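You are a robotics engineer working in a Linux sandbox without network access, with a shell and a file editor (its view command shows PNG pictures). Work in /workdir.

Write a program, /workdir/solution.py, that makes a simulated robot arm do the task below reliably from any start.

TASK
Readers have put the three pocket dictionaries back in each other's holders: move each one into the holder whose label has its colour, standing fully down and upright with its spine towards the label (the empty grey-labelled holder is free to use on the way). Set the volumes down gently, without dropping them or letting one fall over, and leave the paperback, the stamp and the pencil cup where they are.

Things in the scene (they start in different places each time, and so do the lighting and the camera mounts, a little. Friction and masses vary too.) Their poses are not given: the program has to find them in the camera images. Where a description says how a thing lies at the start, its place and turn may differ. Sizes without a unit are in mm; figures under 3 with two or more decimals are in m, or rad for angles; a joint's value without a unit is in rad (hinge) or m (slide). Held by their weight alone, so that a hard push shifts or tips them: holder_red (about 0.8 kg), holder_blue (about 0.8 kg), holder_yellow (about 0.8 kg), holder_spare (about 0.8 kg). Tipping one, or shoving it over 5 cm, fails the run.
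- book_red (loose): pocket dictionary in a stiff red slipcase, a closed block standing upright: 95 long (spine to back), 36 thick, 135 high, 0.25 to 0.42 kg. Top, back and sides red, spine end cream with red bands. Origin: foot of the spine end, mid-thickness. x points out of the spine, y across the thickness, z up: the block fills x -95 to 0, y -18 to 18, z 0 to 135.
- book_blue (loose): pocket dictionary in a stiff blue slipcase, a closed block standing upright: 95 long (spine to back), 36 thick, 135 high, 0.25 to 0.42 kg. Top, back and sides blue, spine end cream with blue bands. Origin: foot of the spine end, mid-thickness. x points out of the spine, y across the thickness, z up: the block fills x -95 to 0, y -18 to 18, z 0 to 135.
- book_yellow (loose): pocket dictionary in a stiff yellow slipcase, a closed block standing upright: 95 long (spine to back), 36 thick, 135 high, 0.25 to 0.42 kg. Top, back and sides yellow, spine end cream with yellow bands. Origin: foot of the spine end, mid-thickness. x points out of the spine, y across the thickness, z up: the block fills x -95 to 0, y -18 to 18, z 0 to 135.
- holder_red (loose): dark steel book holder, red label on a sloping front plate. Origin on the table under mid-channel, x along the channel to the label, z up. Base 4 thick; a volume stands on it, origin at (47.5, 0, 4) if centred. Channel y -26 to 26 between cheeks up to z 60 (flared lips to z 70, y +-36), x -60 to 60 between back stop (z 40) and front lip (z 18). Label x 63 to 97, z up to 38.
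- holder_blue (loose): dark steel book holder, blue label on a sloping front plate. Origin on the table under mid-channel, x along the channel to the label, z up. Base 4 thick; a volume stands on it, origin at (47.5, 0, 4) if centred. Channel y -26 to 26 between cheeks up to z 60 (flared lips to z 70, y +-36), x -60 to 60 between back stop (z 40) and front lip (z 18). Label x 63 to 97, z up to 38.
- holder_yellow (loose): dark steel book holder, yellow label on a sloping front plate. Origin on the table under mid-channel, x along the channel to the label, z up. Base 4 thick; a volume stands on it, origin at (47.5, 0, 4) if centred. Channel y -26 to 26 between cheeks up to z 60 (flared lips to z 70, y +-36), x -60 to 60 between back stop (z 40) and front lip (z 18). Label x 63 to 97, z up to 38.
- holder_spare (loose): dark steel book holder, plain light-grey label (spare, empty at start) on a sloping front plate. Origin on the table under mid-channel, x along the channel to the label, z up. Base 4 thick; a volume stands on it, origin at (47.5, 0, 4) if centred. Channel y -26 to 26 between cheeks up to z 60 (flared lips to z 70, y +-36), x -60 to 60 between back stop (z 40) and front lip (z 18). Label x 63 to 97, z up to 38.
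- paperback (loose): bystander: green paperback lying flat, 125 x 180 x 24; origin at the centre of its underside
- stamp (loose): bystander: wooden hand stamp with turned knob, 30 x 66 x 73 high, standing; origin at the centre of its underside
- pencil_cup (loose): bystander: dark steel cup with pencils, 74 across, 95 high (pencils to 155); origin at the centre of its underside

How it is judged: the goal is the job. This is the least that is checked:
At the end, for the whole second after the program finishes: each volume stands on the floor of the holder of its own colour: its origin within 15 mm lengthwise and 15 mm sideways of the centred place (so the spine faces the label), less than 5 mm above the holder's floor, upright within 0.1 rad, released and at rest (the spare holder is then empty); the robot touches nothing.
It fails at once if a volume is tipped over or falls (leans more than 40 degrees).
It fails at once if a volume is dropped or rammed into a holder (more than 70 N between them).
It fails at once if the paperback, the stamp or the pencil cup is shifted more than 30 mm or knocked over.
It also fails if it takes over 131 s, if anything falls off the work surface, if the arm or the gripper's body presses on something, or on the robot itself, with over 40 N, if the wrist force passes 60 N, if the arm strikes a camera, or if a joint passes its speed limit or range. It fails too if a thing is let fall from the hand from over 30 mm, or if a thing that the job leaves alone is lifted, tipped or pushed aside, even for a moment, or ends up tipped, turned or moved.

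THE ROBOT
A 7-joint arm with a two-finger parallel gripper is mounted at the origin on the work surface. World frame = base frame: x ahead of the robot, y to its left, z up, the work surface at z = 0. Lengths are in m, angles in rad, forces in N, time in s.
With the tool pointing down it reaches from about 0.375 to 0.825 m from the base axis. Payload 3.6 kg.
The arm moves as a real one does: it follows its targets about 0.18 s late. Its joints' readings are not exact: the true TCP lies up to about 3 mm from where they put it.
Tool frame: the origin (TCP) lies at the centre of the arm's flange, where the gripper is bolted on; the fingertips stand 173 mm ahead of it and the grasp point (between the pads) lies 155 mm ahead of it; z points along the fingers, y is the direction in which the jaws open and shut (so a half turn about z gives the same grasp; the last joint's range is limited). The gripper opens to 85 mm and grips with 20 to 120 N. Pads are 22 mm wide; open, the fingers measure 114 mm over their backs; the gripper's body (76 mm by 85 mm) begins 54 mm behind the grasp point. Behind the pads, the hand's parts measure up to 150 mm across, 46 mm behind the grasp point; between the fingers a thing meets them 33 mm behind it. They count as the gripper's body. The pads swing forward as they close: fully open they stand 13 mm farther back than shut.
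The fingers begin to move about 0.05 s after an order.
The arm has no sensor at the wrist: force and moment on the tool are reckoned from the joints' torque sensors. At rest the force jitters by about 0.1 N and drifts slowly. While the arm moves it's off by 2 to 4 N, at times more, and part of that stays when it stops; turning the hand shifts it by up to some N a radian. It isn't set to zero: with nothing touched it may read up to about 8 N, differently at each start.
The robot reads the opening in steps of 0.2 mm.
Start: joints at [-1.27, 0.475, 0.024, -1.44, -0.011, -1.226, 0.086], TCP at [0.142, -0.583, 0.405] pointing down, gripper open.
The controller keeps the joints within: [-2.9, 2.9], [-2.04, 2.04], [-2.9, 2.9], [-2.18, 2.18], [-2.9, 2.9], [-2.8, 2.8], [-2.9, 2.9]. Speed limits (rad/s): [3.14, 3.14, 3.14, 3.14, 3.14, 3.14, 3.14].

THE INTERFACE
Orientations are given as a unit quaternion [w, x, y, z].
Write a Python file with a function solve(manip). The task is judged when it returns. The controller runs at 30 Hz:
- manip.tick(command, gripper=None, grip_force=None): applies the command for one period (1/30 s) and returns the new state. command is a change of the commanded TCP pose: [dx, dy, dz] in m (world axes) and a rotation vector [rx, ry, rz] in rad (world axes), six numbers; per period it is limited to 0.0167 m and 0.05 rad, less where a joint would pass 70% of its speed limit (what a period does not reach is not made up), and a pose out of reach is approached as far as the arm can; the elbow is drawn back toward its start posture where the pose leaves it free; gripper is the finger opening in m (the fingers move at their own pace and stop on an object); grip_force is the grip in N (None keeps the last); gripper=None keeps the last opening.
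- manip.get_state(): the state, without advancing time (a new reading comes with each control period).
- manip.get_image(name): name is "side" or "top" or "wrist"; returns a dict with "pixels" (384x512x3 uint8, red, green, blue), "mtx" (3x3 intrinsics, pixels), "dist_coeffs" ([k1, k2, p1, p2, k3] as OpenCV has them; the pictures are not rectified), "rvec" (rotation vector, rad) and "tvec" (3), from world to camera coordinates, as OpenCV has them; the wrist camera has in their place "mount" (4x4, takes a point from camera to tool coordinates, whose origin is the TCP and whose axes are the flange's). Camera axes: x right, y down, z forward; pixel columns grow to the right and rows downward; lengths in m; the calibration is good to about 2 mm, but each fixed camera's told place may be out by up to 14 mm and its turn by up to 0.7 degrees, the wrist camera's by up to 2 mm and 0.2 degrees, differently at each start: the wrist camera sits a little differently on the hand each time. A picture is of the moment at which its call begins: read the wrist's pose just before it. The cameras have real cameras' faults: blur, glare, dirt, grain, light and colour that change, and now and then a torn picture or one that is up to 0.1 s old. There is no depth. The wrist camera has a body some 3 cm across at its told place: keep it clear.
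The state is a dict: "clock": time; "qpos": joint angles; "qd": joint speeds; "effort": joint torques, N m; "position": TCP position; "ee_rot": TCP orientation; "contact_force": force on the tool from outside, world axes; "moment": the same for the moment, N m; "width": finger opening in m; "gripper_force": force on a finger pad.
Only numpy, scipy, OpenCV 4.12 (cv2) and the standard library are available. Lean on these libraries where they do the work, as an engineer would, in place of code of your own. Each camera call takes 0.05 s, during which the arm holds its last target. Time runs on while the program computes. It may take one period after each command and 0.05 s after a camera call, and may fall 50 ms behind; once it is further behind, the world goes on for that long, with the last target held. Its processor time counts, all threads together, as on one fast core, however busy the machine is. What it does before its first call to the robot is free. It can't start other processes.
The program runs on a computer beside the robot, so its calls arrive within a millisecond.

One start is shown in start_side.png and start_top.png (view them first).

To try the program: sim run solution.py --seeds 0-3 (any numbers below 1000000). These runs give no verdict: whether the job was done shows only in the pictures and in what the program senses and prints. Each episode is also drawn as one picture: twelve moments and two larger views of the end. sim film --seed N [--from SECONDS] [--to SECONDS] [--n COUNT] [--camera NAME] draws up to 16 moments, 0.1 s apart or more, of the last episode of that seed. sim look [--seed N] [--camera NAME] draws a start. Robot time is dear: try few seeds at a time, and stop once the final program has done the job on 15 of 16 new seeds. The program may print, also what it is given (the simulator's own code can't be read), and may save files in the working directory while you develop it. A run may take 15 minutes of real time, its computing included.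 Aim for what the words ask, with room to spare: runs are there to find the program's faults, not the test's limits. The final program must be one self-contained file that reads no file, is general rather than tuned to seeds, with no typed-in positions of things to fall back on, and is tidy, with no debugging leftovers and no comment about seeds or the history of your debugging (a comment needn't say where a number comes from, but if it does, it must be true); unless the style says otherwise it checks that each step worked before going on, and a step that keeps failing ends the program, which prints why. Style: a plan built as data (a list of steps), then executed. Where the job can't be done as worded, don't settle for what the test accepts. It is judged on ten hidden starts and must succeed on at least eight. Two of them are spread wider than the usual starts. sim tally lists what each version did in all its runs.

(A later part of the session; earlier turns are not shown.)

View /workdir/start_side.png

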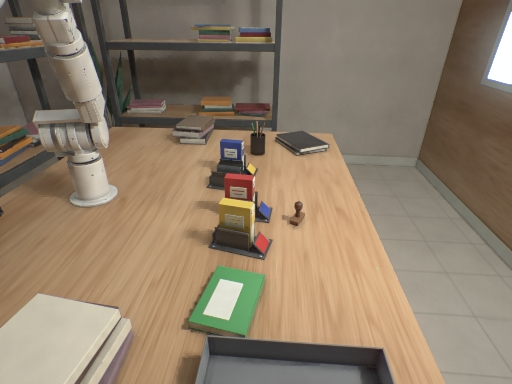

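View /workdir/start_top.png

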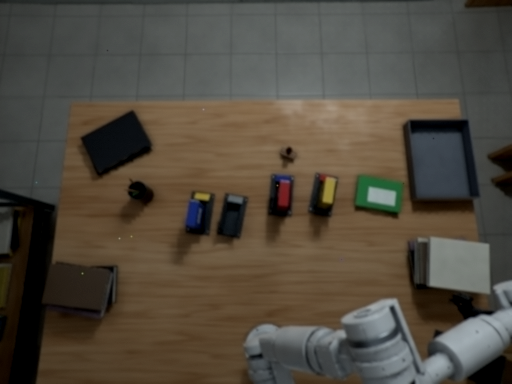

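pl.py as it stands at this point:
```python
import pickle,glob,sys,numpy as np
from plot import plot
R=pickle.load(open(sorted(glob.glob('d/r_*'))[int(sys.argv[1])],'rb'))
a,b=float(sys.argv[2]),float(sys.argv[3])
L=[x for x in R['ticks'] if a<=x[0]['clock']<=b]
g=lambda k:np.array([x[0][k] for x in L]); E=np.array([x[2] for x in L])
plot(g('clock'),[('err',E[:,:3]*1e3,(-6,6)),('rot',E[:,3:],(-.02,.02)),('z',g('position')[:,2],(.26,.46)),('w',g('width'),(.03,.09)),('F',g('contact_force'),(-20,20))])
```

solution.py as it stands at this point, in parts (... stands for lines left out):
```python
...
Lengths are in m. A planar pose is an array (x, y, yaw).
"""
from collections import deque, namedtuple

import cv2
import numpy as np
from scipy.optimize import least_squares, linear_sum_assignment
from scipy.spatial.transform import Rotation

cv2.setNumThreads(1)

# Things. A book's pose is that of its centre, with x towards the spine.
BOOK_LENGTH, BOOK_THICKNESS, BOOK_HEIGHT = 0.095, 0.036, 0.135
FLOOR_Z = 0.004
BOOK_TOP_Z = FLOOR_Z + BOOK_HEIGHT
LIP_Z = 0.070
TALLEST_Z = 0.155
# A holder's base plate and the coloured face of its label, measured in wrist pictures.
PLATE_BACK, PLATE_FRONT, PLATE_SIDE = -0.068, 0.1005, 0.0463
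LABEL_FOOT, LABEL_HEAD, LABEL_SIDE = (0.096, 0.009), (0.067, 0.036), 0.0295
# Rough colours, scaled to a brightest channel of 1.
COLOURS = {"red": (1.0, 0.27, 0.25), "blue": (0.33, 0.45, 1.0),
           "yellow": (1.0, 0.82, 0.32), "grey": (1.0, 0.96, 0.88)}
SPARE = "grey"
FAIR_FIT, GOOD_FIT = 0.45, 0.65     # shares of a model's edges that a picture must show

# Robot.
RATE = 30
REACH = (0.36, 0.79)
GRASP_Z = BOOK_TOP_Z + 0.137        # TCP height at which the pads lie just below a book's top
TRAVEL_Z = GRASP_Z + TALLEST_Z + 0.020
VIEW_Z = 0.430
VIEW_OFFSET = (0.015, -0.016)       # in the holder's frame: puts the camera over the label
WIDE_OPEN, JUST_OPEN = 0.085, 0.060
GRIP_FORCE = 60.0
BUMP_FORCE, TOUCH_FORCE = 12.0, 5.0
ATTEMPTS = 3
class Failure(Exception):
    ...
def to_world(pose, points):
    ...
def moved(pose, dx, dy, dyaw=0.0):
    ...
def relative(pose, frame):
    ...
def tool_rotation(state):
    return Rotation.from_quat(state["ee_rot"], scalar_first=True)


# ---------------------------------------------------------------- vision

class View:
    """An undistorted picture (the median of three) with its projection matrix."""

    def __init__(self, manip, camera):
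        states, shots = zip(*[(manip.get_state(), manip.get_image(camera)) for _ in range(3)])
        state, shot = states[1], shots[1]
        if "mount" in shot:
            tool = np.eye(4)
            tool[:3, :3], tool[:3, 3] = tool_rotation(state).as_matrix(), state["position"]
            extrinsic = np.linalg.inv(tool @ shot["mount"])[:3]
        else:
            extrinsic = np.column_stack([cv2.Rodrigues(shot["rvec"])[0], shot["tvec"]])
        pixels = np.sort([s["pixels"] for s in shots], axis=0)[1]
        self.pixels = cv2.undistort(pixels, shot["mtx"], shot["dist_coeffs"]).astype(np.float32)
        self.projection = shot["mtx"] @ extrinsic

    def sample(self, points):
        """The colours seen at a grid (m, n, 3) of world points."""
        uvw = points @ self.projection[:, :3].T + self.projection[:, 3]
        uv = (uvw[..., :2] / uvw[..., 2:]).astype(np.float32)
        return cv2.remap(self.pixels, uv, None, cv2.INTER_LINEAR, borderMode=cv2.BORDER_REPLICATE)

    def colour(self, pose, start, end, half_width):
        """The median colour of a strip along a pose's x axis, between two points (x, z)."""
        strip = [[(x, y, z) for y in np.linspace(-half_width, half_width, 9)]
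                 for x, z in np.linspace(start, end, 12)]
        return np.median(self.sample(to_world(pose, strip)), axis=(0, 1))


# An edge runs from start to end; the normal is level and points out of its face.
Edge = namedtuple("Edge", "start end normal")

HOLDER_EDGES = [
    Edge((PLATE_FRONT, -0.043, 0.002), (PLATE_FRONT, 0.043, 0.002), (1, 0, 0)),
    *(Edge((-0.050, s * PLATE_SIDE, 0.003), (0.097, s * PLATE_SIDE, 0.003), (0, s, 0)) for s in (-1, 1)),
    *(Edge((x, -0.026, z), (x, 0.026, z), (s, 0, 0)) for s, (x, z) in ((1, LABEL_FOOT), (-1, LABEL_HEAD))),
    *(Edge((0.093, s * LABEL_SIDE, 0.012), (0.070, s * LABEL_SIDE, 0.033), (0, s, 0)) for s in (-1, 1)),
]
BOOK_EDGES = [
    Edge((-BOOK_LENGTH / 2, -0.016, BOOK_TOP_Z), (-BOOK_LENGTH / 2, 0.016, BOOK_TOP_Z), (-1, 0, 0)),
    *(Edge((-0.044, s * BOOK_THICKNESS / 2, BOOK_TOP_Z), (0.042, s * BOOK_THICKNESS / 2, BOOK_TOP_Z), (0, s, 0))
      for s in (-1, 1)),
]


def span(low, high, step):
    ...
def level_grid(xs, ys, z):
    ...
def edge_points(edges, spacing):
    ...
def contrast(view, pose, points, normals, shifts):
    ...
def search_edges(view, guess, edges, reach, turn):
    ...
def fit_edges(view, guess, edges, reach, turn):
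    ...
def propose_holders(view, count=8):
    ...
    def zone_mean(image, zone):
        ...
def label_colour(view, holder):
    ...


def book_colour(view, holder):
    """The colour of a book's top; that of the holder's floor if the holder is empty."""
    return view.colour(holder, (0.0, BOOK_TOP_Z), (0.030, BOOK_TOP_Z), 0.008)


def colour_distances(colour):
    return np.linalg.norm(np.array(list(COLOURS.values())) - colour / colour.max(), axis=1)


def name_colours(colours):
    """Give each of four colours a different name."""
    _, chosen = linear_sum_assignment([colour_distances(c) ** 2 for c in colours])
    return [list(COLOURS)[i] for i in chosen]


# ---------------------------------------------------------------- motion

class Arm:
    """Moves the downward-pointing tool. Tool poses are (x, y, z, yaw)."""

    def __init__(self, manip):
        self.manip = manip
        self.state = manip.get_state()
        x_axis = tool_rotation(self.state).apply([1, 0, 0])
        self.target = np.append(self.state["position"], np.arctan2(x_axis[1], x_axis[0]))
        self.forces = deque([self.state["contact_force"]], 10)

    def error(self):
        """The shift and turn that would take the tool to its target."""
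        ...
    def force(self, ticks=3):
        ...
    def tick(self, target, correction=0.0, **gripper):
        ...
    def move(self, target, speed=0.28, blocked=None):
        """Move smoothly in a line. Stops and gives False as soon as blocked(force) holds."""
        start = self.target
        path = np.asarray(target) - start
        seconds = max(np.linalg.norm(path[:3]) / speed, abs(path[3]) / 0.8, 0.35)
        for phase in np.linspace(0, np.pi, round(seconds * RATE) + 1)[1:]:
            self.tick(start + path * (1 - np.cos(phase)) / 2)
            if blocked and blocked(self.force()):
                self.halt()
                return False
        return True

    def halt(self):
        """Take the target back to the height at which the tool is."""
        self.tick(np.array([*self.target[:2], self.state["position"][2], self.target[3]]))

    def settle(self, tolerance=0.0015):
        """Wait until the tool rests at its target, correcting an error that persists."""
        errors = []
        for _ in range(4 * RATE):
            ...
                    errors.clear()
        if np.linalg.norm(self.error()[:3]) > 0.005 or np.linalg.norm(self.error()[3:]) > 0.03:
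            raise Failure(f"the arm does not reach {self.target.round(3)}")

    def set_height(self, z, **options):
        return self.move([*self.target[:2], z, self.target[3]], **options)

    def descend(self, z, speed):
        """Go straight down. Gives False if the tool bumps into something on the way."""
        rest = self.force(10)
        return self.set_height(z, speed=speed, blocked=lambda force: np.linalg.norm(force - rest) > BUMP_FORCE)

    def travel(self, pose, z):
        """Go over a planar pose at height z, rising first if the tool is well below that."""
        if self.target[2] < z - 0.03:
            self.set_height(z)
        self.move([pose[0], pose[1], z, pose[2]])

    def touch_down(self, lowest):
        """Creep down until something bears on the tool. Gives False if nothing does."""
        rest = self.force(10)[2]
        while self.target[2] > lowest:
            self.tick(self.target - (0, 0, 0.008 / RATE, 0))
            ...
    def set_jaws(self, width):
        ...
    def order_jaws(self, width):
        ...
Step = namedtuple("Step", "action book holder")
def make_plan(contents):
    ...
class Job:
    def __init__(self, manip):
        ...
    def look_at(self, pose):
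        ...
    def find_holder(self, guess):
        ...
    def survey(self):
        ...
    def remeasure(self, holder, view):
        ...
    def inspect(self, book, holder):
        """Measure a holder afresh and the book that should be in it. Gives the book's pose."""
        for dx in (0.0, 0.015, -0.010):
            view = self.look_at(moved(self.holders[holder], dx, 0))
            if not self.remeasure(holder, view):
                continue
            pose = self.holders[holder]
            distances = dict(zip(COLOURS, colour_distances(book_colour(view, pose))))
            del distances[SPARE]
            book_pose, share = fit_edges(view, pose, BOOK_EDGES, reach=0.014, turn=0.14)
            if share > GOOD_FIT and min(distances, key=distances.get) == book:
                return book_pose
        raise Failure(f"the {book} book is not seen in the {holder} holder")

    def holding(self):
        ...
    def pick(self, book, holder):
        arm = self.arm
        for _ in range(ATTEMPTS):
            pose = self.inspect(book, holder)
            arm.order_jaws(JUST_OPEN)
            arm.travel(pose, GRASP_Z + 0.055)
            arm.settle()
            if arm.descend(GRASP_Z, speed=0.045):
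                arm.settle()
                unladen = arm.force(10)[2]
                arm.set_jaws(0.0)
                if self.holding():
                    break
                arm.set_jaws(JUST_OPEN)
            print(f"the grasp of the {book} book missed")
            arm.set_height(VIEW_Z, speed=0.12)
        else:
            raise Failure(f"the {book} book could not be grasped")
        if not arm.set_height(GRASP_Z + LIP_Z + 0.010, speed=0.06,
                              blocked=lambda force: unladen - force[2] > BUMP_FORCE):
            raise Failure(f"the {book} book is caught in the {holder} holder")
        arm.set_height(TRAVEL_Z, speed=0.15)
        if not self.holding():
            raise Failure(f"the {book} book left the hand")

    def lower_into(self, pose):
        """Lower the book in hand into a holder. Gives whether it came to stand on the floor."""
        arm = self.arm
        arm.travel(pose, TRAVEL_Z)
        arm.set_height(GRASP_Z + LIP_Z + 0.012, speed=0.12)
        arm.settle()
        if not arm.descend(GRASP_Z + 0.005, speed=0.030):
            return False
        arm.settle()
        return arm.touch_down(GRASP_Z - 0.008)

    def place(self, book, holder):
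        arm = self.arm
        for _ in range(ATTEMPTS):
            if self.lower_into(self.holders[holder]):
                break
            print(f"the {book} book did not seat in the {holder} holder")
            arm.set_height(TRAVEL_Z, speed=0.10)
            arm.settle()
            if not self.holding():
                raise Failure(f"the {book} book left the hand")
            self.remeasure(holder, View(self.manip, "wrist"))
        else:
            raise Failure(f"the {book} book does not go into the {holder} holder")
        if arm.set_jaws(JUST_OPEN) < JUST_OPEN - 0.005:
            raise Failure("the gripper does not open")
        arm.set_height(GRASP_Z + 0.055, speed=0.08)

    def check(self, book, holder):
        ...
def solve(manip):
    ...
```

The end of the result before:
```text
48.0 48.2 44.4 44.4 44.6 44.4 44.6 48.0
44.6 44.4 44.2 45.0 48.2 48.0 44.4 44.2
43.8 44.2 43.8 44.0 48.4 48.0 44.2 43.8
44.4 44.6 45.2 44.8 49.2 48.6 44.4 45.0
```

```bash
cd /workdir; python3 - <<'E'
s=open('solution.py').read()
s=s.replace('''    Edge((-BOOK_LENGTH / 2, -0.016, BOOK_TOP_Z), (-BOOK_LENGTH / 2, 0.016, BOOK_TOP_Z), (-1, 0, 0)),
''','''    *(Edge((x, -0.016, BOOK_TOP_Z), (x, 0.016, BOOK_TOP_Z), (s, 0, 0))
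      for s, x in ((-1, -BOOK_LENGTH / 2), (1, COVER_END))),
''')
s=s.replace('''# A holder's base plate and the coloured face of its label, measured in wrist pictures.
''','''# Measured in wrist pictures: where a book's coloured top meets its cream spine,
# a holder's base plate, and the coloured face of its label (foot and head as x, z).
COVER_END = 0.0444
''')
a=s.index('def colour_distances'); b=s.index('# ---------------------------------------------------------------- motion')
s=s[:a]+'''def name_colours(colours):
    """Give each of four colours a different name."""
    scaled = [colour / colour.max() for colour in colours]
    _, chosen = linear_sum_assignment(cdist(scaled, list(COLOURS.values()), "sqeuclidean"))
    return [list(COLOURS)[i] for i in chosen]


def name_hue(colour):
    """The book colour that a colour leans towards, however much glare has paled it."""
    grey = np.array(COLOURS[SPARE])
    return min((name for name in COLOURS if name != SPARE),
               key=lambda name: cosine(colour / colour.max() - grey, COLOURS[name] - grey))


'''+s[b:]
s=s.replace('from scipy.spatial.transform','from scipy.spatial.distance import cdist, cosine\nfrom scipy.spatial.transform')
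s=s.replace('''            distances = dict(zip(COLOURS, colour_distances(book_colour(view, pose))))
            del distances[SPARE]
''','').replace('min(distances, key=distances.get) == book','name_hue(book_colour(view, pose)) == book')
a=s.index('        """Move smoothly in a line'); b=s.index('            if blocked and')
s=s[:a]+'''        """Move smoothly, curving round the base. Stops and gives False as soon as blocked(force) holds."""
        start, end = (np.array([np.hypot(x, y), np.arctan2(y, x), z, yaw]) for x, y, z, yaw in (self.target, target))
        path = end - start
        length = np.linalg.norm(path[:3] * (1, (start[0] + end[0]) / 2, 1))
        seconds = max(length / speed, abs(path[3]) / 0.8, 0.35)
        for phase in np.linspace(0, np.pi, round(seconds * RATE) + 1)[1:]:
            radius, azimuth, z, yaw = start + path * (1 - np.cos(phase)) / 2
            self.tick(np.array([radius * np.cos(azimuth), radius * np.sin(azimuth), z, yaw]))
'''+s[b:]
s=s.replace('''        arm.travel(pose, TRAVEL_Z)
''','''        arm.travel(pose, TRAVEL_Z)
        arm.settle(0.006)
''').replace('REACH = (0.36, 0.79)','REACH = (0.34, 0.80)')
open('solution.py','w').write(s)
E
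cat > inj.txt <<'E'

_place,_insp=Job.place,Job.inspect
N={'p':0,'i':0}
def _p(self,b,h):
    N['p']+=1
    if N['p']==1: self.holders[h]=moved(self.holders[h],-.019,0)
    if N['p']==2: self.holders[h]=moved(self.holders[h],0,.012)
    _place(self,b,h)
def _i(self,b,h):
    N['i']+=1; p=_insp(self,b,h)
    return moved(p,0,.022) if N['i']==5 else p
Job.place,Job.inspect=_p,_i
E
cat solution.py rec.txt inj.txt > dev.py; sim run dev.py --seeds 3; python3 pl.py -1 15 200
```

View /workdir/m.png

```text
seed 3: stopped at 58.33 s: the force at the wrist passed 60 N (58.33 s, 4.66 s of it while the program computed)
  peaks (forces smoothed over 0.04 s; joint_speed as a share of its limit): {'wrist_N': 62.48, 'joint_speed': 0.51}
  printed:
      fit hold 5.2 [ 0.4102 -0.344   0.3902] 0.99
      fit hold 6.8 [ 0.4102 -0.3441  0.3897] 0.99
      fit hold 8.4 [ 0.4105 -0.1641  0.0525] 0.99
      fit hold 9.8 [ 0.4104 -0.1642  0.053 ] 0.97
      fit hold 11.5 [ 0.5667 -0.0019 -0.1999] 0.92
      fit hold 12.9 [ 0.5668 -0.002  -0.2009] 0.9
      fit hold 14.9 [0.4376 0.2273 0.0147] 0.99
      fit hold 16.4 [0.4377 0.2272 0.0149] 0.99
    found, by holder: {'grey': None, 'red': 'yellow', 'blue': 'red', 'yellow': 'blue'}
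      fit hold 18.6 [ 0.4108 -0.1643  0.0532] 0.97
      fit book 18.6 [ 0.4054 -0.1622  0.0239] 0.99
    the yellow book did not seat in the grey holder
      fit hold 30.1 [ 0.4108 -0.3437  0.3867] 0.95
      fit hold 37.9 [ 0.4105 -0.3442  0.3906] 0.98
      fit book 37.9 [ 0.4087 -0.3432  0.38  ] 0.99
    yellow book in grey holder, off centre by -1.2 mm lengthwise, 1.6 mm sideways, -0.6 degrees
      fit hold 39.8 [ 0.5668 -0.0019 -0.2007] 0.9
      fit book 39.8 [ 0.5676 -0.0066 -0.1554] 1.0
      fit hold 53.8 [ 0.4102 -0.1575  0.0489] 0.99
      fit book 53.8 [ 0.411  -0.1515  0.0551] 0.99
    red book in red holder, off centre by 1.1 mm lengthwise, 6.0 mm sideways, 0.4 degrees
      fit hold 55.8 [0.4376 0.2271 0.0167] 0.99
      fit book 55.8 [0.4358 0.2294 0.0169] 1.0
    the grasp of the blue book missed
seed 3 drawn, picture: /workdir/pics/film_10_3.png
1 run
```

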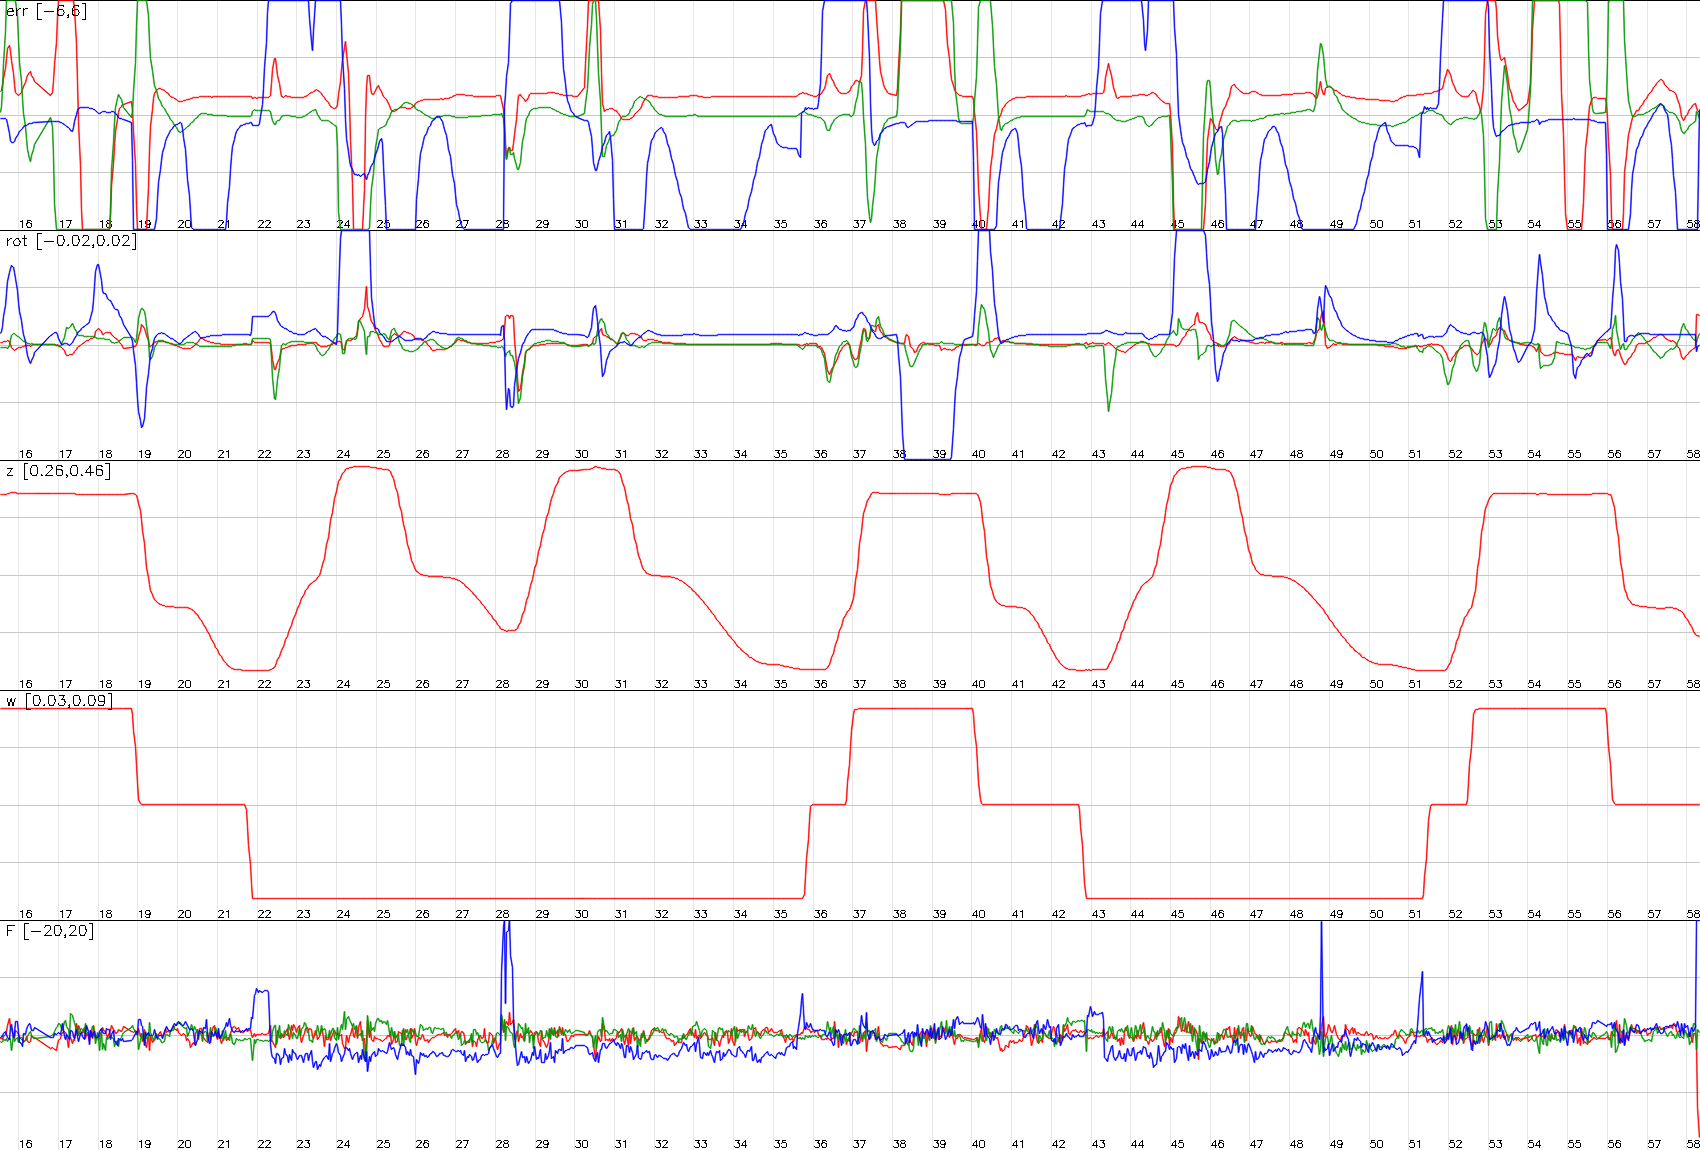

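```bash
cd /workdir; python3 - <<'E'
s=open('solution.py').read()
a=s.index('    def descend'); b=s.index('    def travel')
s=s[:a]+'''    def descend(self, z, speed):
        """Go down at a steady speed. Backs off and gives False if the tool bumps into something."""
        rest = self.force(10)
        while self.target[2] > z + 1e-6:
            self.tick(self.target - (0, 0, min(speed / RATE, self.target[2] - z), 0))
            if np.linalg.norm(self.force(2) - rest) > BUMP_FORCE:
                self.halt(back_off=0.006)
                return False
        return True

'''+s[b:]
s=s.replace('''    def halt(self):
        """Take the target back to the height at which the tool is."""
        self.tick(np.array([*self.target[:2], self.state["position"][2], self.target[3]]))''','''    def halt(self, back_off=0.0):
        """Take the target back to the height at which the tool is, or a little above."""
        self.tick(np.array([*self.target[:2], self.state["position"][2] + back_off, self.target[3]]))''')
s=s.replace('arm.travel(pose, GRASP_Z + 0.055)','arm.travel(pose, CLEAR_Z)').replace('arm.set_height(GRASP_Z + 0.055, speed=0.08)','arm.set_height(CLEAR_Z, speed=0.08)')
s=s.replace('TRAVEL_Z = GRASP','CLEAR_Z = GRASP_Z + 0.046           # TCP height at which the fingertips clear a book\'s top\nTRAVEL_Z = GRASP')
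s=s.replace('descend(GRASP_Z, speed=0.045)','descend(GRASP_Z, speed=0.022)').replace('descend(GRASP_Z + 0.005, speed=0.030)','descend(GRASP_Z + 0.005, speed=0.025)').replace('GRASP_Z + LIP_Z + 0.012, speed=0.12','GRASP_Z + LIP_Z + 0.006, speed=0.12')
open('solution.py','w').write(s)
E
sed -i "/N\['p'\]==2/d" inj.txt
cat solution.py rec.txt inj.txt > dev.py; sim run dev.py --seeds 3 | grep -v ' fit '; python3 pl.py -1 15 200
```

View /workdir/m.png

```text
seed 3: ran (99.99 s, 4.94 s of it while the program computed)
  peaks (forces smoothed over 0.04 s; joint_speed as a share of its limit): {'wrist_N': 22.61, 'joint_speed': 0.51}
  printed:
    found, by holder: {'grey': None, 'red': 'yellow', 'blue': 'red', 'yellow': 'blue'}
    the yellow book did not seat in the grey holder
    yellow book in grey holder, off centre by 0.9 mm lengthwise, 0.9 mm sideways, -0.5 degrees
    red book in red holder, off centre by 1.1 mm lengthwise, 0.7 mm sideways, 0.1 degrees
    the grasp of the blue book missed
    blue book in blue holder, off centre by 0.6 mm lengthwise, 0.5 mm sideways, 0.0 degrees
    yellow book in yellow holder, off centre by -2.3 mm lengthwise, 0.9 mm sideways, -0.1 degrees
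    all books are in their holders
seed 3 drawn, picture: /workdir/pics/film_11_3.png
1 run
```

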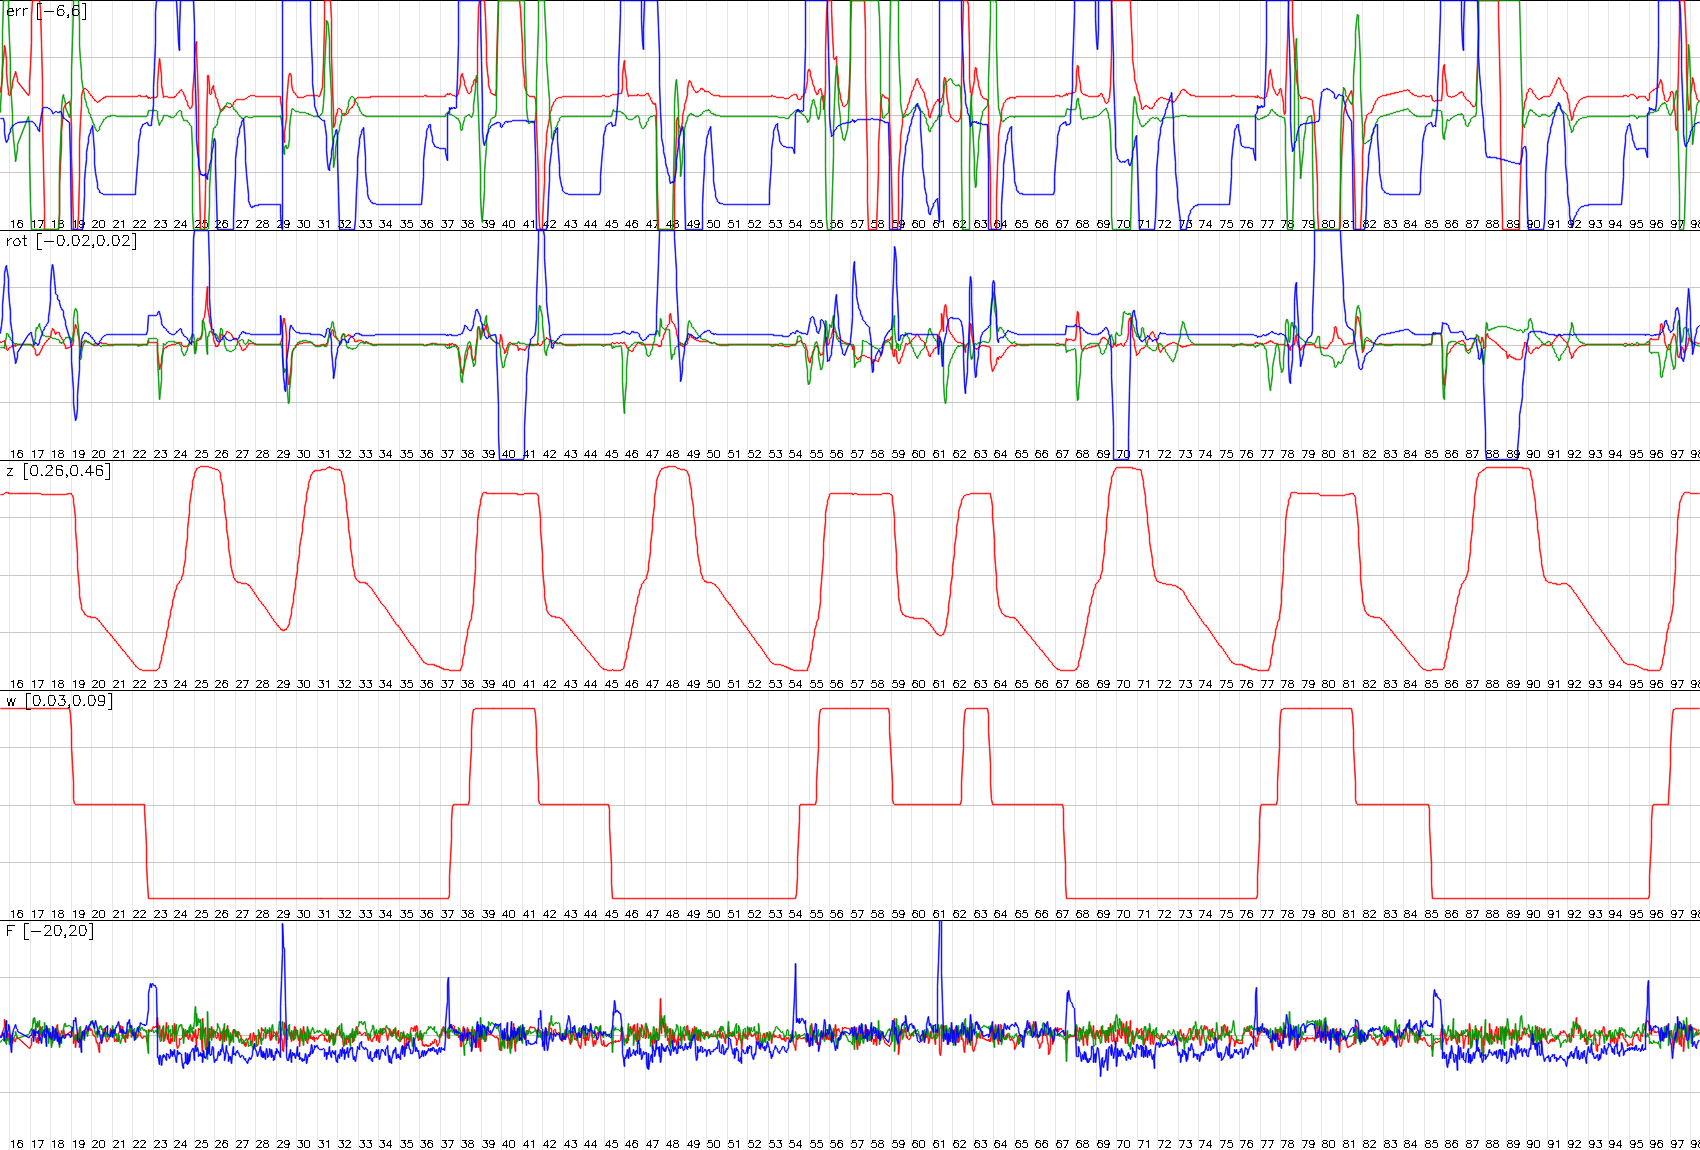

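```bash
cd /workdir; sed -i 's/REACH = (0.34, 0.80)/REACH = (0.37, 0.78)/' solution.py; cat solution.py; awk 'length>120' solution.py; sim run solution.py --seeds 100-103
```

```text
"""Move three pocket dictionaries into the holders labelled with their colours.

The top camera proposes where the holders are; the wrist camera confirms each one,
measures it and reads its colours. The moves are then planned as a list of steps
and executed, each step checking its own result.

Lengths are in m. A planar pose is an array (x, y, yaw).
"""
from collections import deque, namedtuple

import cv2
import numpy as np
from scipy.optimize import least_squares, linear_sum_assignment
from scipy.spatial.distance import cdist, cosine
from scipy.spatial.transform import Rotation

cv2.setNumThreads(1)

# Things. A book's pose is that of its centre, with x towards the spine.
BOOK_LENGTH, BOOK_THICKNESS, BOOK_HEIGHT = 0.095, 0.036, 0.135
FLOOR_Z = 0.004
BOOK_TOP_Z = FLOOR_Z + BOOK_HEIGHT
LIP_Z = 0.070
TALLEST_Z = 0.155
# Measured in wrist pictures: where a book's coloured top meets its cream spine,
# a holder's base plate, and the coloured face of its label (foot and head as x, z).
COVER_END = 0.0444
PLATE_BACK, PLATE_FRONT, PLATE_SIDE = -0.068, 0.1005, 0.0463
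LABEL_FOOT, LABEL_HEAD, LABEL_SIDE = (0.096, 0.009), (0.067, 0.036), 0.0295
# Rough colours, scaled to a brightest channel of 1.
COLOURS = {"red": (1.0, 0.27, 0.25), "blue": (0.33, 0.45, 1.0),
           "yellow": (1.0, 0.82, 0.32), "grey": (1.0, 0.96, 0.88)}
SPARE = "grey"
FAIR_FIT, GOOD_FIT = 0.45, 0.65     # shares of a model's edges that a picture must show

# Robot.
RATE = 30
REACH = (0.37, 0.78)
GRASP_Z = BOOK_TOP_Z + 0.137        # TCP height at which the pads lie just below a book's top
CLEAR_Z = GRASP_Z + 0.046           # TCP height at which the fingertips clear a book's top
TRAVEL_Z = GRASP_Z + TALLEST_Z + 0.020
VIEW_Z = 0.430
VIEW_OFFSET = (0.015, -0.016)       # in the holder's frame: puts the camera over the label
WIDE_OPEN, JUST_OPEN = 0.085, 0.060
GRIP_FORCE = 60.0
BUMP_FORCE, TOUCH_FORCE = 12.0, 5.0
ATTEMPTS = 3


class Failure(Exception):
    """A step did not work."""


# ---------------------------------------------------------------- geometry

def to_world(pose, points):
    """Points (..., 3) given in the frame of a planar pose, in world coordinates."""
    turn = Rotation.from_euler("z", pose[2]).as_matrix()
    return np.asarray(points) @ turn.T + [pose[0], pose[1], 0.0]


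def moved(pose, dx, dy, dyaw=0.0):
    """A planar pose moved within its own frame."""
    return np.append(to_world(pose, (dx, dy, 0.0))[:2], pose[2] + dyaw)


def relative(pose, frame):
    """A planar pose as seen from another."""
    shift = Rotation.from_euler("z", -frame[2]).apply([*(pose - frame)[:2], 0.0])
    return np.append(shift[:2], pose[2] - frame[2])


def tool_rotation(state):
    return Rotation.from_quat(state["ee_rot"], scalar_first=True)


# ---------------------------------------------------------------- vision

class View:
    """An undistorted picture (the median of three) with its projection matrix."""

    def __init__(self, manip, camera):
        states, shots = zip(*[(manip.get_state(), manip.get_image(camera)) for _ in range(3)])
        state, shot = states[1], shots[1]
        if "mount" in shot:
            tool = np.eye(4)
            tool[:3, :3], tool[:3, 3] = tool_rotation(state).as_matrix(), state["position"]
            extrinsic = np.linalg.inv(tool @ shot["mount"])[:3]
        else:
            extrinsic = np.column_stack([cv2.Rodrigues(shot["rvec"])[0], shot["tvec"]])
        pixels = np.sort([s["pixels"] for s in shots], axis=0)[1]
        self.pixels = cv2.undistort(pixels, shot["mtx"], shot["dist_coeffs"]).astype(np.float32)
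        self.projection = shot["mtx"] @ extrinsic

    def sample(self, points):
        """The colours seen at a grid (m, n, 3) of world points."""
        uvw = points @ self.projection[:, :3].T + self.projection[:, 3]
        uv = (uvw[..., :2] / uvw[..., 2:]).astype(np.float32)
        return cv2.remap(self.pixels, uv, None, cv2.INTER_LINEAR, borderMode=cv2.BORDER_REPLICATE)

    def colour(self, pose, start, end, half_width):
        """The median colour of a strip along a pose's x axis, between two points (x, z)."""
        strip = [[(x, y, z) for y in np.linspace(-half_width, half_width, 9)]
                 for x, z in np.linspace(start, end, 12)]
        return np.median(self.sample(to_world(pose, strip)), axis=(0, 1))


# An edge runs from start to end; the normal is level and points out of its face.
Edge = namedtuple("Edge", "start end normal")

HOLDER_EDGES = [
    Edge((PLATE_FRONT, -0.043, 0.002), (PLATE_FRONT, 0.043, 0.002), (1, 0, 0)),
    *(Edge((-0.050, s * PLATE_SIDE, 0.003), (0.097, s * PLATE_SIDE, 0.003), (0, s, 0)) for s in (-1, 1)),
    *(Edge((x, -0.026, z), (x, 0.026, z), (s, 0, 0)) for s, (x, z) in ((1, LABEL_FOOT), (-1, LABEL_HEAD))),
    *(Edge((0.093, s * LABEL_SIDE, 0.012), (0.070, s * LABEL_SIDE, 0.033), (0, s, 0)) for s in (-1, 1)),
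]
BOOK_EDGES = [
    *(Edge((x, -0.016, BOOK_TOP_Z), (x, 0.016, BOOK_TOP_Z), (s, 0, 0))
      for s, x in ((-1, -BOOK_LENGTH / 2), (1, COVER_END))),
    *(Edge((-0.044, s * BOOK_THICKNESS / 2, BOOK_TOP_Z), (0.042, s * BOOK_THICKNESS / 2, BOOK_TOP_Z), (0, s, 0))
      for s in (-1, 1)),
]


def span(low, high, step):
    return np.arange(low, high + step / 2, step)


def level_grid(xs, ys, z):
    return np.stack(np.broadcast_arrays(xs[:, None], ys, z), axis=-1)


def edge_points(edges, spacing):
    """Points along the edges, their normals and the number of the edge that each lies on."""
    runs = [np.linspace(e.start, e.end, round(np.linalg.norm(np.subtract(e.end, e.start)) / spacing))
            for e in edges]
    owner = np.repeat(np.arange(len(edges)), [len(run) for run in runs])
    return np.vstack(runs), np.array([e.normal for e in edges], float)[owner], owner


def contrast(view, pose, points, normals, shifts):
    """The relative change of colour across edge points, for each shift of the pose."""
    inner, outer = (view.sample(to_world(pose, points + side * normals) + shifts[:, None])
                    for side in (-0.002, 0.002))
    return np.linalg.norm(np.log((inner + 10) / (outer + 10)), axis=2)


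def search_edges(view, guess, edges, reach, turn):
    """The pose on a grid around a guess at which all the edges show the most contrast."""
    points, normals, owner = edge_points(edges, 0.008)
    shifts = level_grid(*[span(-reach, reach, 0.002)] * 2, 0.0).reshape(-1, 3)
    matches = []
    for dyaw in span(-turn, turn, 0.035):
        pose = moved(guess, 0, 0, dyaw)
        strength = np.tanh(contrast(view, pose, points, normals, shifts) / 0.5)
        score = sum(np.sqrt(strength[:, owner == i].mean(axis=1)) for i in range(len(edges)))
        matches.append((score.max(), pose + shifts[score.argmax()]))
    return max(matches, key=lambda match: match[0])[1]


def fit_edges(view, guess, edges, reach, turn):
    """The pose near a guess that fits the picture's edges, and the share of them that it fits."""
    pose = search_edges(view, guess, edges, reach, turn)
    points, normals, owner = edge_points(edges, 0.002)
    jacobian = np.column_stack([normals[:, :2], np.cross(points, normals)[:, 2]])
    offsets = span(-0.003, 0.003, 0.0002)
    for _ in range(3):
        profiles = view.sample(to_world(pose, points[:, None] + offsets[:, None] * normals[:, None]))
        profiles = cv2.GaussianBlur(profiles, (0, 0), sigmaX=2.5, sigmaY=0.8, borderType=cv2.BORDER_REPLICATE)
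        found = offsets[np.linalg.norm(np.gradient(profiles, axis=1), axis=2).argmax(axis=1)]
        fit = least_squares(lambda d: (jacobian @ d - found) * 1000, np.zeros(3), loss="cauchy", f_scale=0.7)
        pose = moved(pose, *fit.x)
    fits = (np.abs(fit.fun) < 1.3) & (contrast(view, pose, points, normals, np.zeros((1, 3)))[0] > 0.12)
    return pose, np.mean(np.bincount(owner, fits) / np.bincount(owner))


def propose_holders(view, count=8):
    """Rough poses of the things within reach that look like holders from above, best first."""
    step = 0.005
    xs, ys = span(0.2, 0.96, step), span(-0.72, 0.72, step)
    table, tops = (view.sample(level_grid(xs, ys, z)) for z in (0.02, BOOK_TOP_Z))
    wood = cv2.medianBlur(table.astype(np.uint8), 75)
    table, tops = (np.log((image + 8) / (wood + np.float32(8))) for image in (table, tops))
    not_wood = np.clip(np.maximum((-table.min(axis=2) - 0.25) / 0.45, (np.ptp(table, axis=2) - 0.15) / 0.2), 0, 1)
    r, g, b = cv2.split(tops)
    tints = np.dstack([r - np.maximum(g, b), b - r - 0.8, 2 * (np.minimum(r, g) - b)])
    covers = np.clip(tints / 0.5, 0, 1) * (tops.max(axis=2, keepdims=True) > -0.4)

    def zone_mean(image, zone):
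        return cv2.filter2D(image, -1, np.float32(zone / zone.sum()))

    dx, dy = np.meshgrid(*[span(-0.140, 0.140, step)] * 2, indexing="ij")
    yaws = span(-1.2, 1.2, 0.1)
    scores = []
    for yaw in yaws:
        along, across = dx * np.cos(yaw) + dy * np.sin(yaw), np.abs(dy * np.cos(yaw) - dx * np.sin(yaw))
        outside = np.max([along - PLATE_FRONT, PLATE_BACK - along, across - PLATE_SIDE], axis=0)
        plate = outside < 0
        front, back, whole, ring = (zone_mean(not_wood, zone) for zone in (
            plate & (along > 0.045), plate & (along < -0.015), plate, ~plate & (outside < 0.02)))
        book = zone_mean(covers, (np.abs(along) < BOOK_LENGTH / 2) & (across < BOOK_THICKNESS / 2)).max(axis=2)
        scores.append(np.minimum(front, back) + whole - 1.5 * ring + book ** 2)
    score, yaw = np.max(scores, axis=0), yaws[np.argmax(scores, axis=0)]
    x, y = np.meshgrid(xs, ys, indexing="ij")
    score[(np.hypot(x, y) < REACH[0]) | (np.hypot(x, y) > REACH[1])] = -np.inf
    proposals = []
    for _ in range(count):
        best = np.unravel_index(score.argmax(), score.shape)
        proposals.append(np.array([x[best], y[best], yaw[best]]))
        score[np.hypot(x - x[best], y - y[best]) < 0.085] = -np.inf
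    return proposals


def label_colour(view, holder):
    foot, head = np.linspace(LABEL_FOOT, LABEL_HEAD, 6)[[1, -2]]
    return view.colour(holder, foot, head, 0.022)


def book_colour(view, holder):
    """The colour of a book's top; that of the holder's floor if the holder is empty."""
    return view.colour(holder, (0.0, BOOK_TOP_Z), (0.030, BOOK_TOP_Z), 0.008)


def name_colours(colours):
    """Give each of four colours a different name."""
    scaled = [colour / colour.max() for colour in colours]
    _, chosen = linear_sum_assignment(cdist(scaled, list(COLOURS.values()), "sqeuclidean"))
    return [list(COLOURS)[i] for i in chosen]


def name_hue(colour):
    """The book colour that a colour leans towards, however much glare has paled it."""
    grey = np.array(COLOURS[SPARE])
    return min((name for name in COLOURS if name != SPARE),
               key=lambda name: cosine(colour / colour.max() - grey, COLOURS[name] - grey))


# ---------------------------------------------------------------- motion

class Arm:
    """Moves the downward-pointing tool. Tool poses are (x, y, z, yaw)."""

    def __init__(self, manip):
        self.manip = manip
        self.state = manip.get_state()
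        x_axis = tool_rotation(self.state).apply([1, 0, 0])
        self.target = np.append(self.state["position"], np.arctan2(x_axis[1], x_axis[0]))
        self.forces = deque([self.state["contact_force"]], 10)

    def error(self):
        """The shift and turn that would take the tool to its target."""
        wanted = Rotation.from_euler("xz", [np.pi, self.target[3]])
        turn = (wanted * tool_rotation(self.state).inv()).as_rotvec()
        return np.append(self.target[:3] - self.state["position"], turn)

    def force(self, ticks=3):
        return np.mean(list(self.forces)[-ticks:], axis=0)

    def tick(self, target, correction=0.0, **gripper):
        step = target - self.target
        self.target = target
        self.state = self.manip.tick(np.array([*step[:3], 0.0, 0.0, step[3]]) + correction, **gripper)
        self.forces.append(self.state["contact_force"])

    def move(self, target, speed=0.28, blocked=None):
        """Move smoothly, curving round the base. Stops and gives False as soon as blocked(force) holds."""
        start, end = (np.array([np.hypot(x, y), np.arctan2(y, x), z, yaw]) for x, y, z, yaw in (self.target, target))
        path = end - start
        length = np.linalg.norm(path[:3] * (1, (start[0] + end[0]) / 2, 1))
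        seconds = max(length / speed, abs(path[3]) / 0.8, 0.35)
        for phase in np.linspace(0, np.pi, round(seconds * RATE) + 1)[1:]:
            radius, azimuth, z, yaw = start + path * (1 - np.cos(phase)) / 2
            self.tick(np.array([radius * np.cos(azimuth), radius * np.sin(azimuth), z, yaw]))
            if blocked and blocked(self.force()):
                self.halt()
                return False
        return True

    def halt(self, back_off=0.0):
        """Take the target back to the height at which the tool is, or a little above."""
        self.tick(np.array([*self.target[:2], self.state["position"][2] + back_off, self.target[3]]))

    def settle(self, tolerance=0.0015):
        """Wait until the tool rests at its target, correcting an error that persists."""
        errors = []
        for _ in range(4 * RATE):
            self.tick(self.target)
            errors.append(self.error() * (1, 1, 1, 0.2, 0.2, 0.2))
            if len(errors) >= 6 and np.ptp(errors[-6:], axis=0).max() < tolerance / 3:
                if np.abs(errors[-1]).max() < tolerance:
                    return
                if len(errors) >= 18 and np.ptp(errors[-18:], axis=0).max() < tolerance / 2:
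                    self.tick(self.target, correction=self.error())
                    errors.clear()
        if np.linalg.norm(self.error()[:3]) > 0.005 or np.linalg.norm(self.error()[3:]) > 0.03:
            raise Failure(f"the arm does not reach {self.target.round(3)}")

    def set_height(self, z, **options):
        return self.move([*self.target[:2], z, self.target[3]], **options)

    def descend(self, z, speed):
        """Go down at a steady speed. Backs off and gives False if the tool bumps into something."""
        rest = self.force(10)
        while self.target[2] > z + 1e-6:
            self.tick(self.target - (0, 0, min(speed / RATE, self.target[2] - z), 0))
            if np.linalg.norm(self.force(2) - rest) > BUMP_FORCE:
                self.halt(back_off=0.006)
                return False
        return True

    def travel(self, pose, z):
        """Go over a planar pose at height z, rising first if the tool is well below that."""
        if self.target[2] < z - 0.03:
            self.set_height(z)
        self.move([pose[0], pose[1], z, pose[2]])

    def touch_down(self, lowest):
        """Creep down until something bears on the tool. Gives False if nothing does."""
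        rest = self.force(10)[2]
        while self.target[2] > lowest:
            self.tick(self.target - (0, 0, 0.008 / RATE, 0))
            if self.force()[2] - rest > TOUCH_FORCE:
                self.halt()
                return True
        return False

    def set_jaws(self, width):
        """Order an opening and wait until the fingers have stopped. Gives the opening reached."""
        widths = deque(maxlen=5)
        for count in range(2 * RATE):
            self.tick(self.target, gripper=width, grip_force=GRIP_FORCE)
            widths.append(self.state["width"])
            if count > 8 and np.ptp(widths) < 0.0003:
                break
        return widths[-1]

    def order_jaws(self, width):
        self.tick(self.target, gripper=width)


# ---------------------------------------------------------------- the job

Step = namedtuple("Step", "action book holder")


def make_plan(contents):
    """The steps that sort the books, given the book (or None) that each holder contains."""
    contents = dict(contents)
    plan = []
    while wrong := [holder for holder, book in contents.items() if book not in (None, holder)]:
        free = next(holder for holder, book in contents.items() if book is None)
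        source = next((holder for holder in wrong if contents[holder] == free), wrong[0])
        book = contents[source]
        plan += [Step("pick", book, source), Step("place", book, free), Step("check", book, free)]
        contents[source], contents[free] = None, book
    return plan


class Job:
    def __init__(self, manip):
        self.manip = manip
        self.arm = Arm(manip)
        self.holders = {}

    def look_at(self, pose):
        self.arm.order_jaws(WIDE_OPEN)
        self.arm.travel(moved(pose, *VIEW_OFFSET), VIEW_Z)
        self.arm.settle(0.003)
        return View(self.manip, "wrist")

    def find_holder(self, guess):
        """Centre the wrist camera on the holder near a guess. Gives its pose and picture, or None."""
        for _ in range(ATTEMPTS):
            view = self.look_at(guess)
            pose, share = fit_edges(view, guess, HOLDER_EDGES, reach=0.044, turn=0.42)
            if share < FAIR_FIT:
                return None
            if share > GOOD_FIT and np.all(np.abs(relative(pose, guess)) < (0.012, 0.006, 0.06)):
                return pose, view
            guess = pose
        return None

    def survey(self):
        """Find the four holders. Gives the book (or None) in each."""
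        proposals = propose_holders(View(self.manip, "top"))
        likeliest = sorted(proposals[:4], key=lambda pose: pose[1])
        found = []
        for guess in likeliest + proposals:
            if any(np.linalg.norm((guess - pose)[:2]) < 0.06 for pose, _ in found):
                continue
            result = self.find_holder(guess)
            if result and all(np.linalg.norm((result[0] - pose)[:2]) > 0.06 for pose, _ in found):
                found.append(result)
            if len(found) == len(COLOURS):
                break
        else:
            raise Failure(f"only {len(found)} of the holders were found")
        labels = name_colours([label_colour(view, pose) for pose, view in found])
        books = name_colours([book_colour(view, pose) for pose, view in found])
        self.holders = {label: pose for label, (pose, _) in zip(labels, found)}
        return {label: None if book == SPARE else book for label, book in zip(labels, books)}

    def remeasure(self, holder, view):
        """Update a holder's pose from a wrist picture. Gives False if it is not made out there."""
        pose, share = fit_edges(view, self.holders[holder], HOLDER_EDGES, reach=0.024, turn=0.14)
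        if share > GOOD_FIT:
            self.holders[holder] = pose
        return share > GOOD_FIT

    def inspect(self, book, holder):
        """Measure a holder afresh and the book that should be in it. Gives the book's pose."""
        for dx in (0.0, 0.015, -0.010):
            view = self.look_at(moved(self.holders[holder], dx, 0))
            if not self.remeasure(holder, view):
                continue
            pose = self.holders[holder]
            book_pose, share = fit_edges(view, pose, BOOK_EDGES, reach=0.014, turn=0.14)
            if share > GOOD_FIT and name_hue(book_colour(view, pose)) == book:
                return book_pose
        raise Failure(f"the {book} book is not seen in the {holder} holder")

    def holding(self):
        return abs(self.arm.state["width"] - BOOK_THICKNESS) < 0.004

    def pick(self, book, holder):
        arm = self.arm
        for _ in range(ATTEMPTS):
            pose = self.inspect(book, holder)
            arm.order_jaws(JUST_OPEN)
            arm.travel(pose, CLEAR_Z)
            arm.settle()
            if arm.descend(GRASP_Z, speed=0.022):
                arm.settle()
                unladen = arm.force(10)[2]
                arm.set_jaws(0.0)
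                if self.holding():
                    break
                arm.set_jaws(JUST_OPEN)
            print(f"the grasp of the {book} book missed")
            arm.set_height(VIEW_Z, speed=0.12)
        else:
            raise Failure(f"the {book} book could not be grasped")
        if not arm.set_height(GRASP_Z + LIP_Z + 0.010, speed=0.06,
                              blocked=lambda force: unladen - force[2] > BUMP_FORCE):
            raise Failure(f"the {book} book is caught in the {holder} holder")
        arm.set_height(TRAVEL_Z, speed=0.15)
        if not self.holding():
            raise Failure(f"the {book} book left the hand")

    def lower_into(self, pose):
        """Lower the book in hand into a holder. Gives whether it came to stand on the floor."""
        arm = self.arm
        arm.travel(pose, TRAVEL_Z)
        arm.settle(0.006)
        arm.set_height(GRASP_Z + LIP_Z + 0.006, speed=0.12)
        arm.settle()
        if not arm.descend(GRASP_Z + 0.005, speed=0.025):
            return False
        arm.settle()
        return arm.touch_down(GRASP_Z - 0.008)

    def place(self, book, holder):
        arm = self.arm
        for _ in range(ATTEMPTS):
            if self.lower_into(self.holders[holder]):
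                break
            print(f"the {book} book did not seat in the {holder} holder")
            arm.set_height(TRAVEL_Z, speed=0.10)
            arm.settle()
            if not self.holding():
                raise Failure(f"the {book} book left the hand")
            self.remeasure(holder, View(self.manip, "wrist"))
        else:
            raise Failure(f"the {book} book does not go into the {holder} holder")
        if arm.set_jaws(JUST_OPEN) < JUST_OPEN - 0.005:
            raise Failure("the gripper does not open")
        arm.set_height(CLEAR_Z, speed=0.08)

    def check(self, book, holder):
        pose = self.inspect(book, holder)
        dx, dy, dyaw = relative(pose, self.holders[holder])
        print(f"{book} book in {holder} holder, off centre by {dx * 1000:.1f} mm lengthwise, "
              f"{dy * 1000:.1f} mm sideways, {np.degrees(dyaw):.1f} degrees")
        if abs(dx) > 0.013 or abs(dy) > 0.009:
            raise Failure(f"the {book} book is not seated in the {holder} holder")


def solve(manip):
    job = Job(manip)
    actions = {"pick": job.pick, "place": job.place, "check": job.check}
    try:
        contents = job.survey()
        print("found, by holder:", contents)
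        for step in make_plan(contents):
            actions[step.action](step.book, step.holder)
        print("all books are in their holders")
    except Failure as failure:
        print("stopped:", failure)
seed 100: ran (87.73 s, 4.08 s of it while the program computed)
  peaks (forces smoothed over 0.04 s; joint_speed as a share of its limit): {'wrist_N': 11.22, 'joint_speed': 0.41}
  printed:
    found, by holder: {'yellow': 'blue', 'blue': 'red', 'grey': None, 'red': 'yellow'}
    blue book in grey holder, off centre by -1.1 mm lengthwise, 0.7 mm sideways, -0.1 degrees
    yellow book in yellow holder, off centre by 2.2 mm lengthwise, 1.2 mm sideways, -0.2 degrees
    red book in red holder, off centre by -1.3 mm lengthwise, -0.4 mm sideways, 0.2 degrees
    blue book in blue holder, off centre by 0.9 mm lengthwise, 0.5 mm sideways, 0.5 degrees
    all books are in their holders
seed 101: ran (86.33 s, 3.44 s of it while the program computed)
  peaks (forces smoothed over 0.04 s; joint_speed as a share of its limit): {'wrist_N': 12.54, 'joint_speed': 0.34}
  printed:
    found, by holder: {'yellow': 'blue', 'grey': None, 'blue': 'red', 'red': 'yellow'}
    blue book in grey holder, off centre by -1.0 mm lengthwise, -0.2 mm sideways, 0.1 degrees
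    yellow book in yellow holder, off centre by 1.8 mm lengthwise, 0.6 mm sideways, 0.2 degrees
    red book in red holder, off centre by -0.0 mm lengthwise, 0.4 mm sideways, -0.1 degrees
    blue book in blue holder, off centre by -0.4 mm lengthwise, 0.5 mm sideways, -0.1 degrees
    all books are in their holders
seed 102: ran (85.98 s, 3.78 s of it while the program computed)
  peaks (forces smoothed over 0.04 s; joint_speed as a share of its limit): {'wrist_N': 8.01, 'joint_speed': 0.28}
  printed:
    found, by holder: {'yellow': 'blue', 'red': 'yellow', 'blue': 'red', 'grey': None}
    blue book in grey holder, off centre by -0.8 mm lengthwise, 0.2 mm sideways, -0.3 degrees
    yellow book in yellow holder, off centre by 0.2 mm lengthwise, 0.5 mm sideways, 0.1 degrees
    red book in red holder, off centre by 0.8 mm lengthwise, 0.4 mm sideways, -0.0 degrees
    blue book in blue holder, off centre by 0.7 mm lengthwise, 0.4 mm sideways, 0.1 degrees
    all books are in their holders
seed 103: ran (90.26 s, 4.08 s of it while the program computed)
  peaks (forces smoothed over 0.04 s; joint_speed as a share of its limit): {'wrist_N': 11.42, 'joint_speed': 0.36}
  printed:
    found, by holder: {'red': 'yellow', 'blue': 'red', 'yellow': 'blue', 'grey': None}
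    yellow book in grey holder, off centre by -1.9 mm lengthwise, 0.3 mm sideways, -1.4 degrees
    red book in red holder, off centre by 0.6 mm lengthwise, -0.2 mm sideways, 0.5 degrees
    blue book in blue holder, off centre by 2.0 mm lengthwise, 0.1 mm sideways, 0.3 degrees
    yellow book in yellow holder, off centre by 1.3 mm lengthwise, 0.6 mm sideways, 0.6 degrees
    all books are in their holders
seed 100 drawn, picture: /workdir/pics/film_15_100.png
seed 101 drawn, picture: /workdir/pics/film_15_101.png
seed 102 drawn, picture: /workdir/pics/film_15_102.png
seed 103 drawn, picture: /workdir/pics/film_15_103.png
4 run
```

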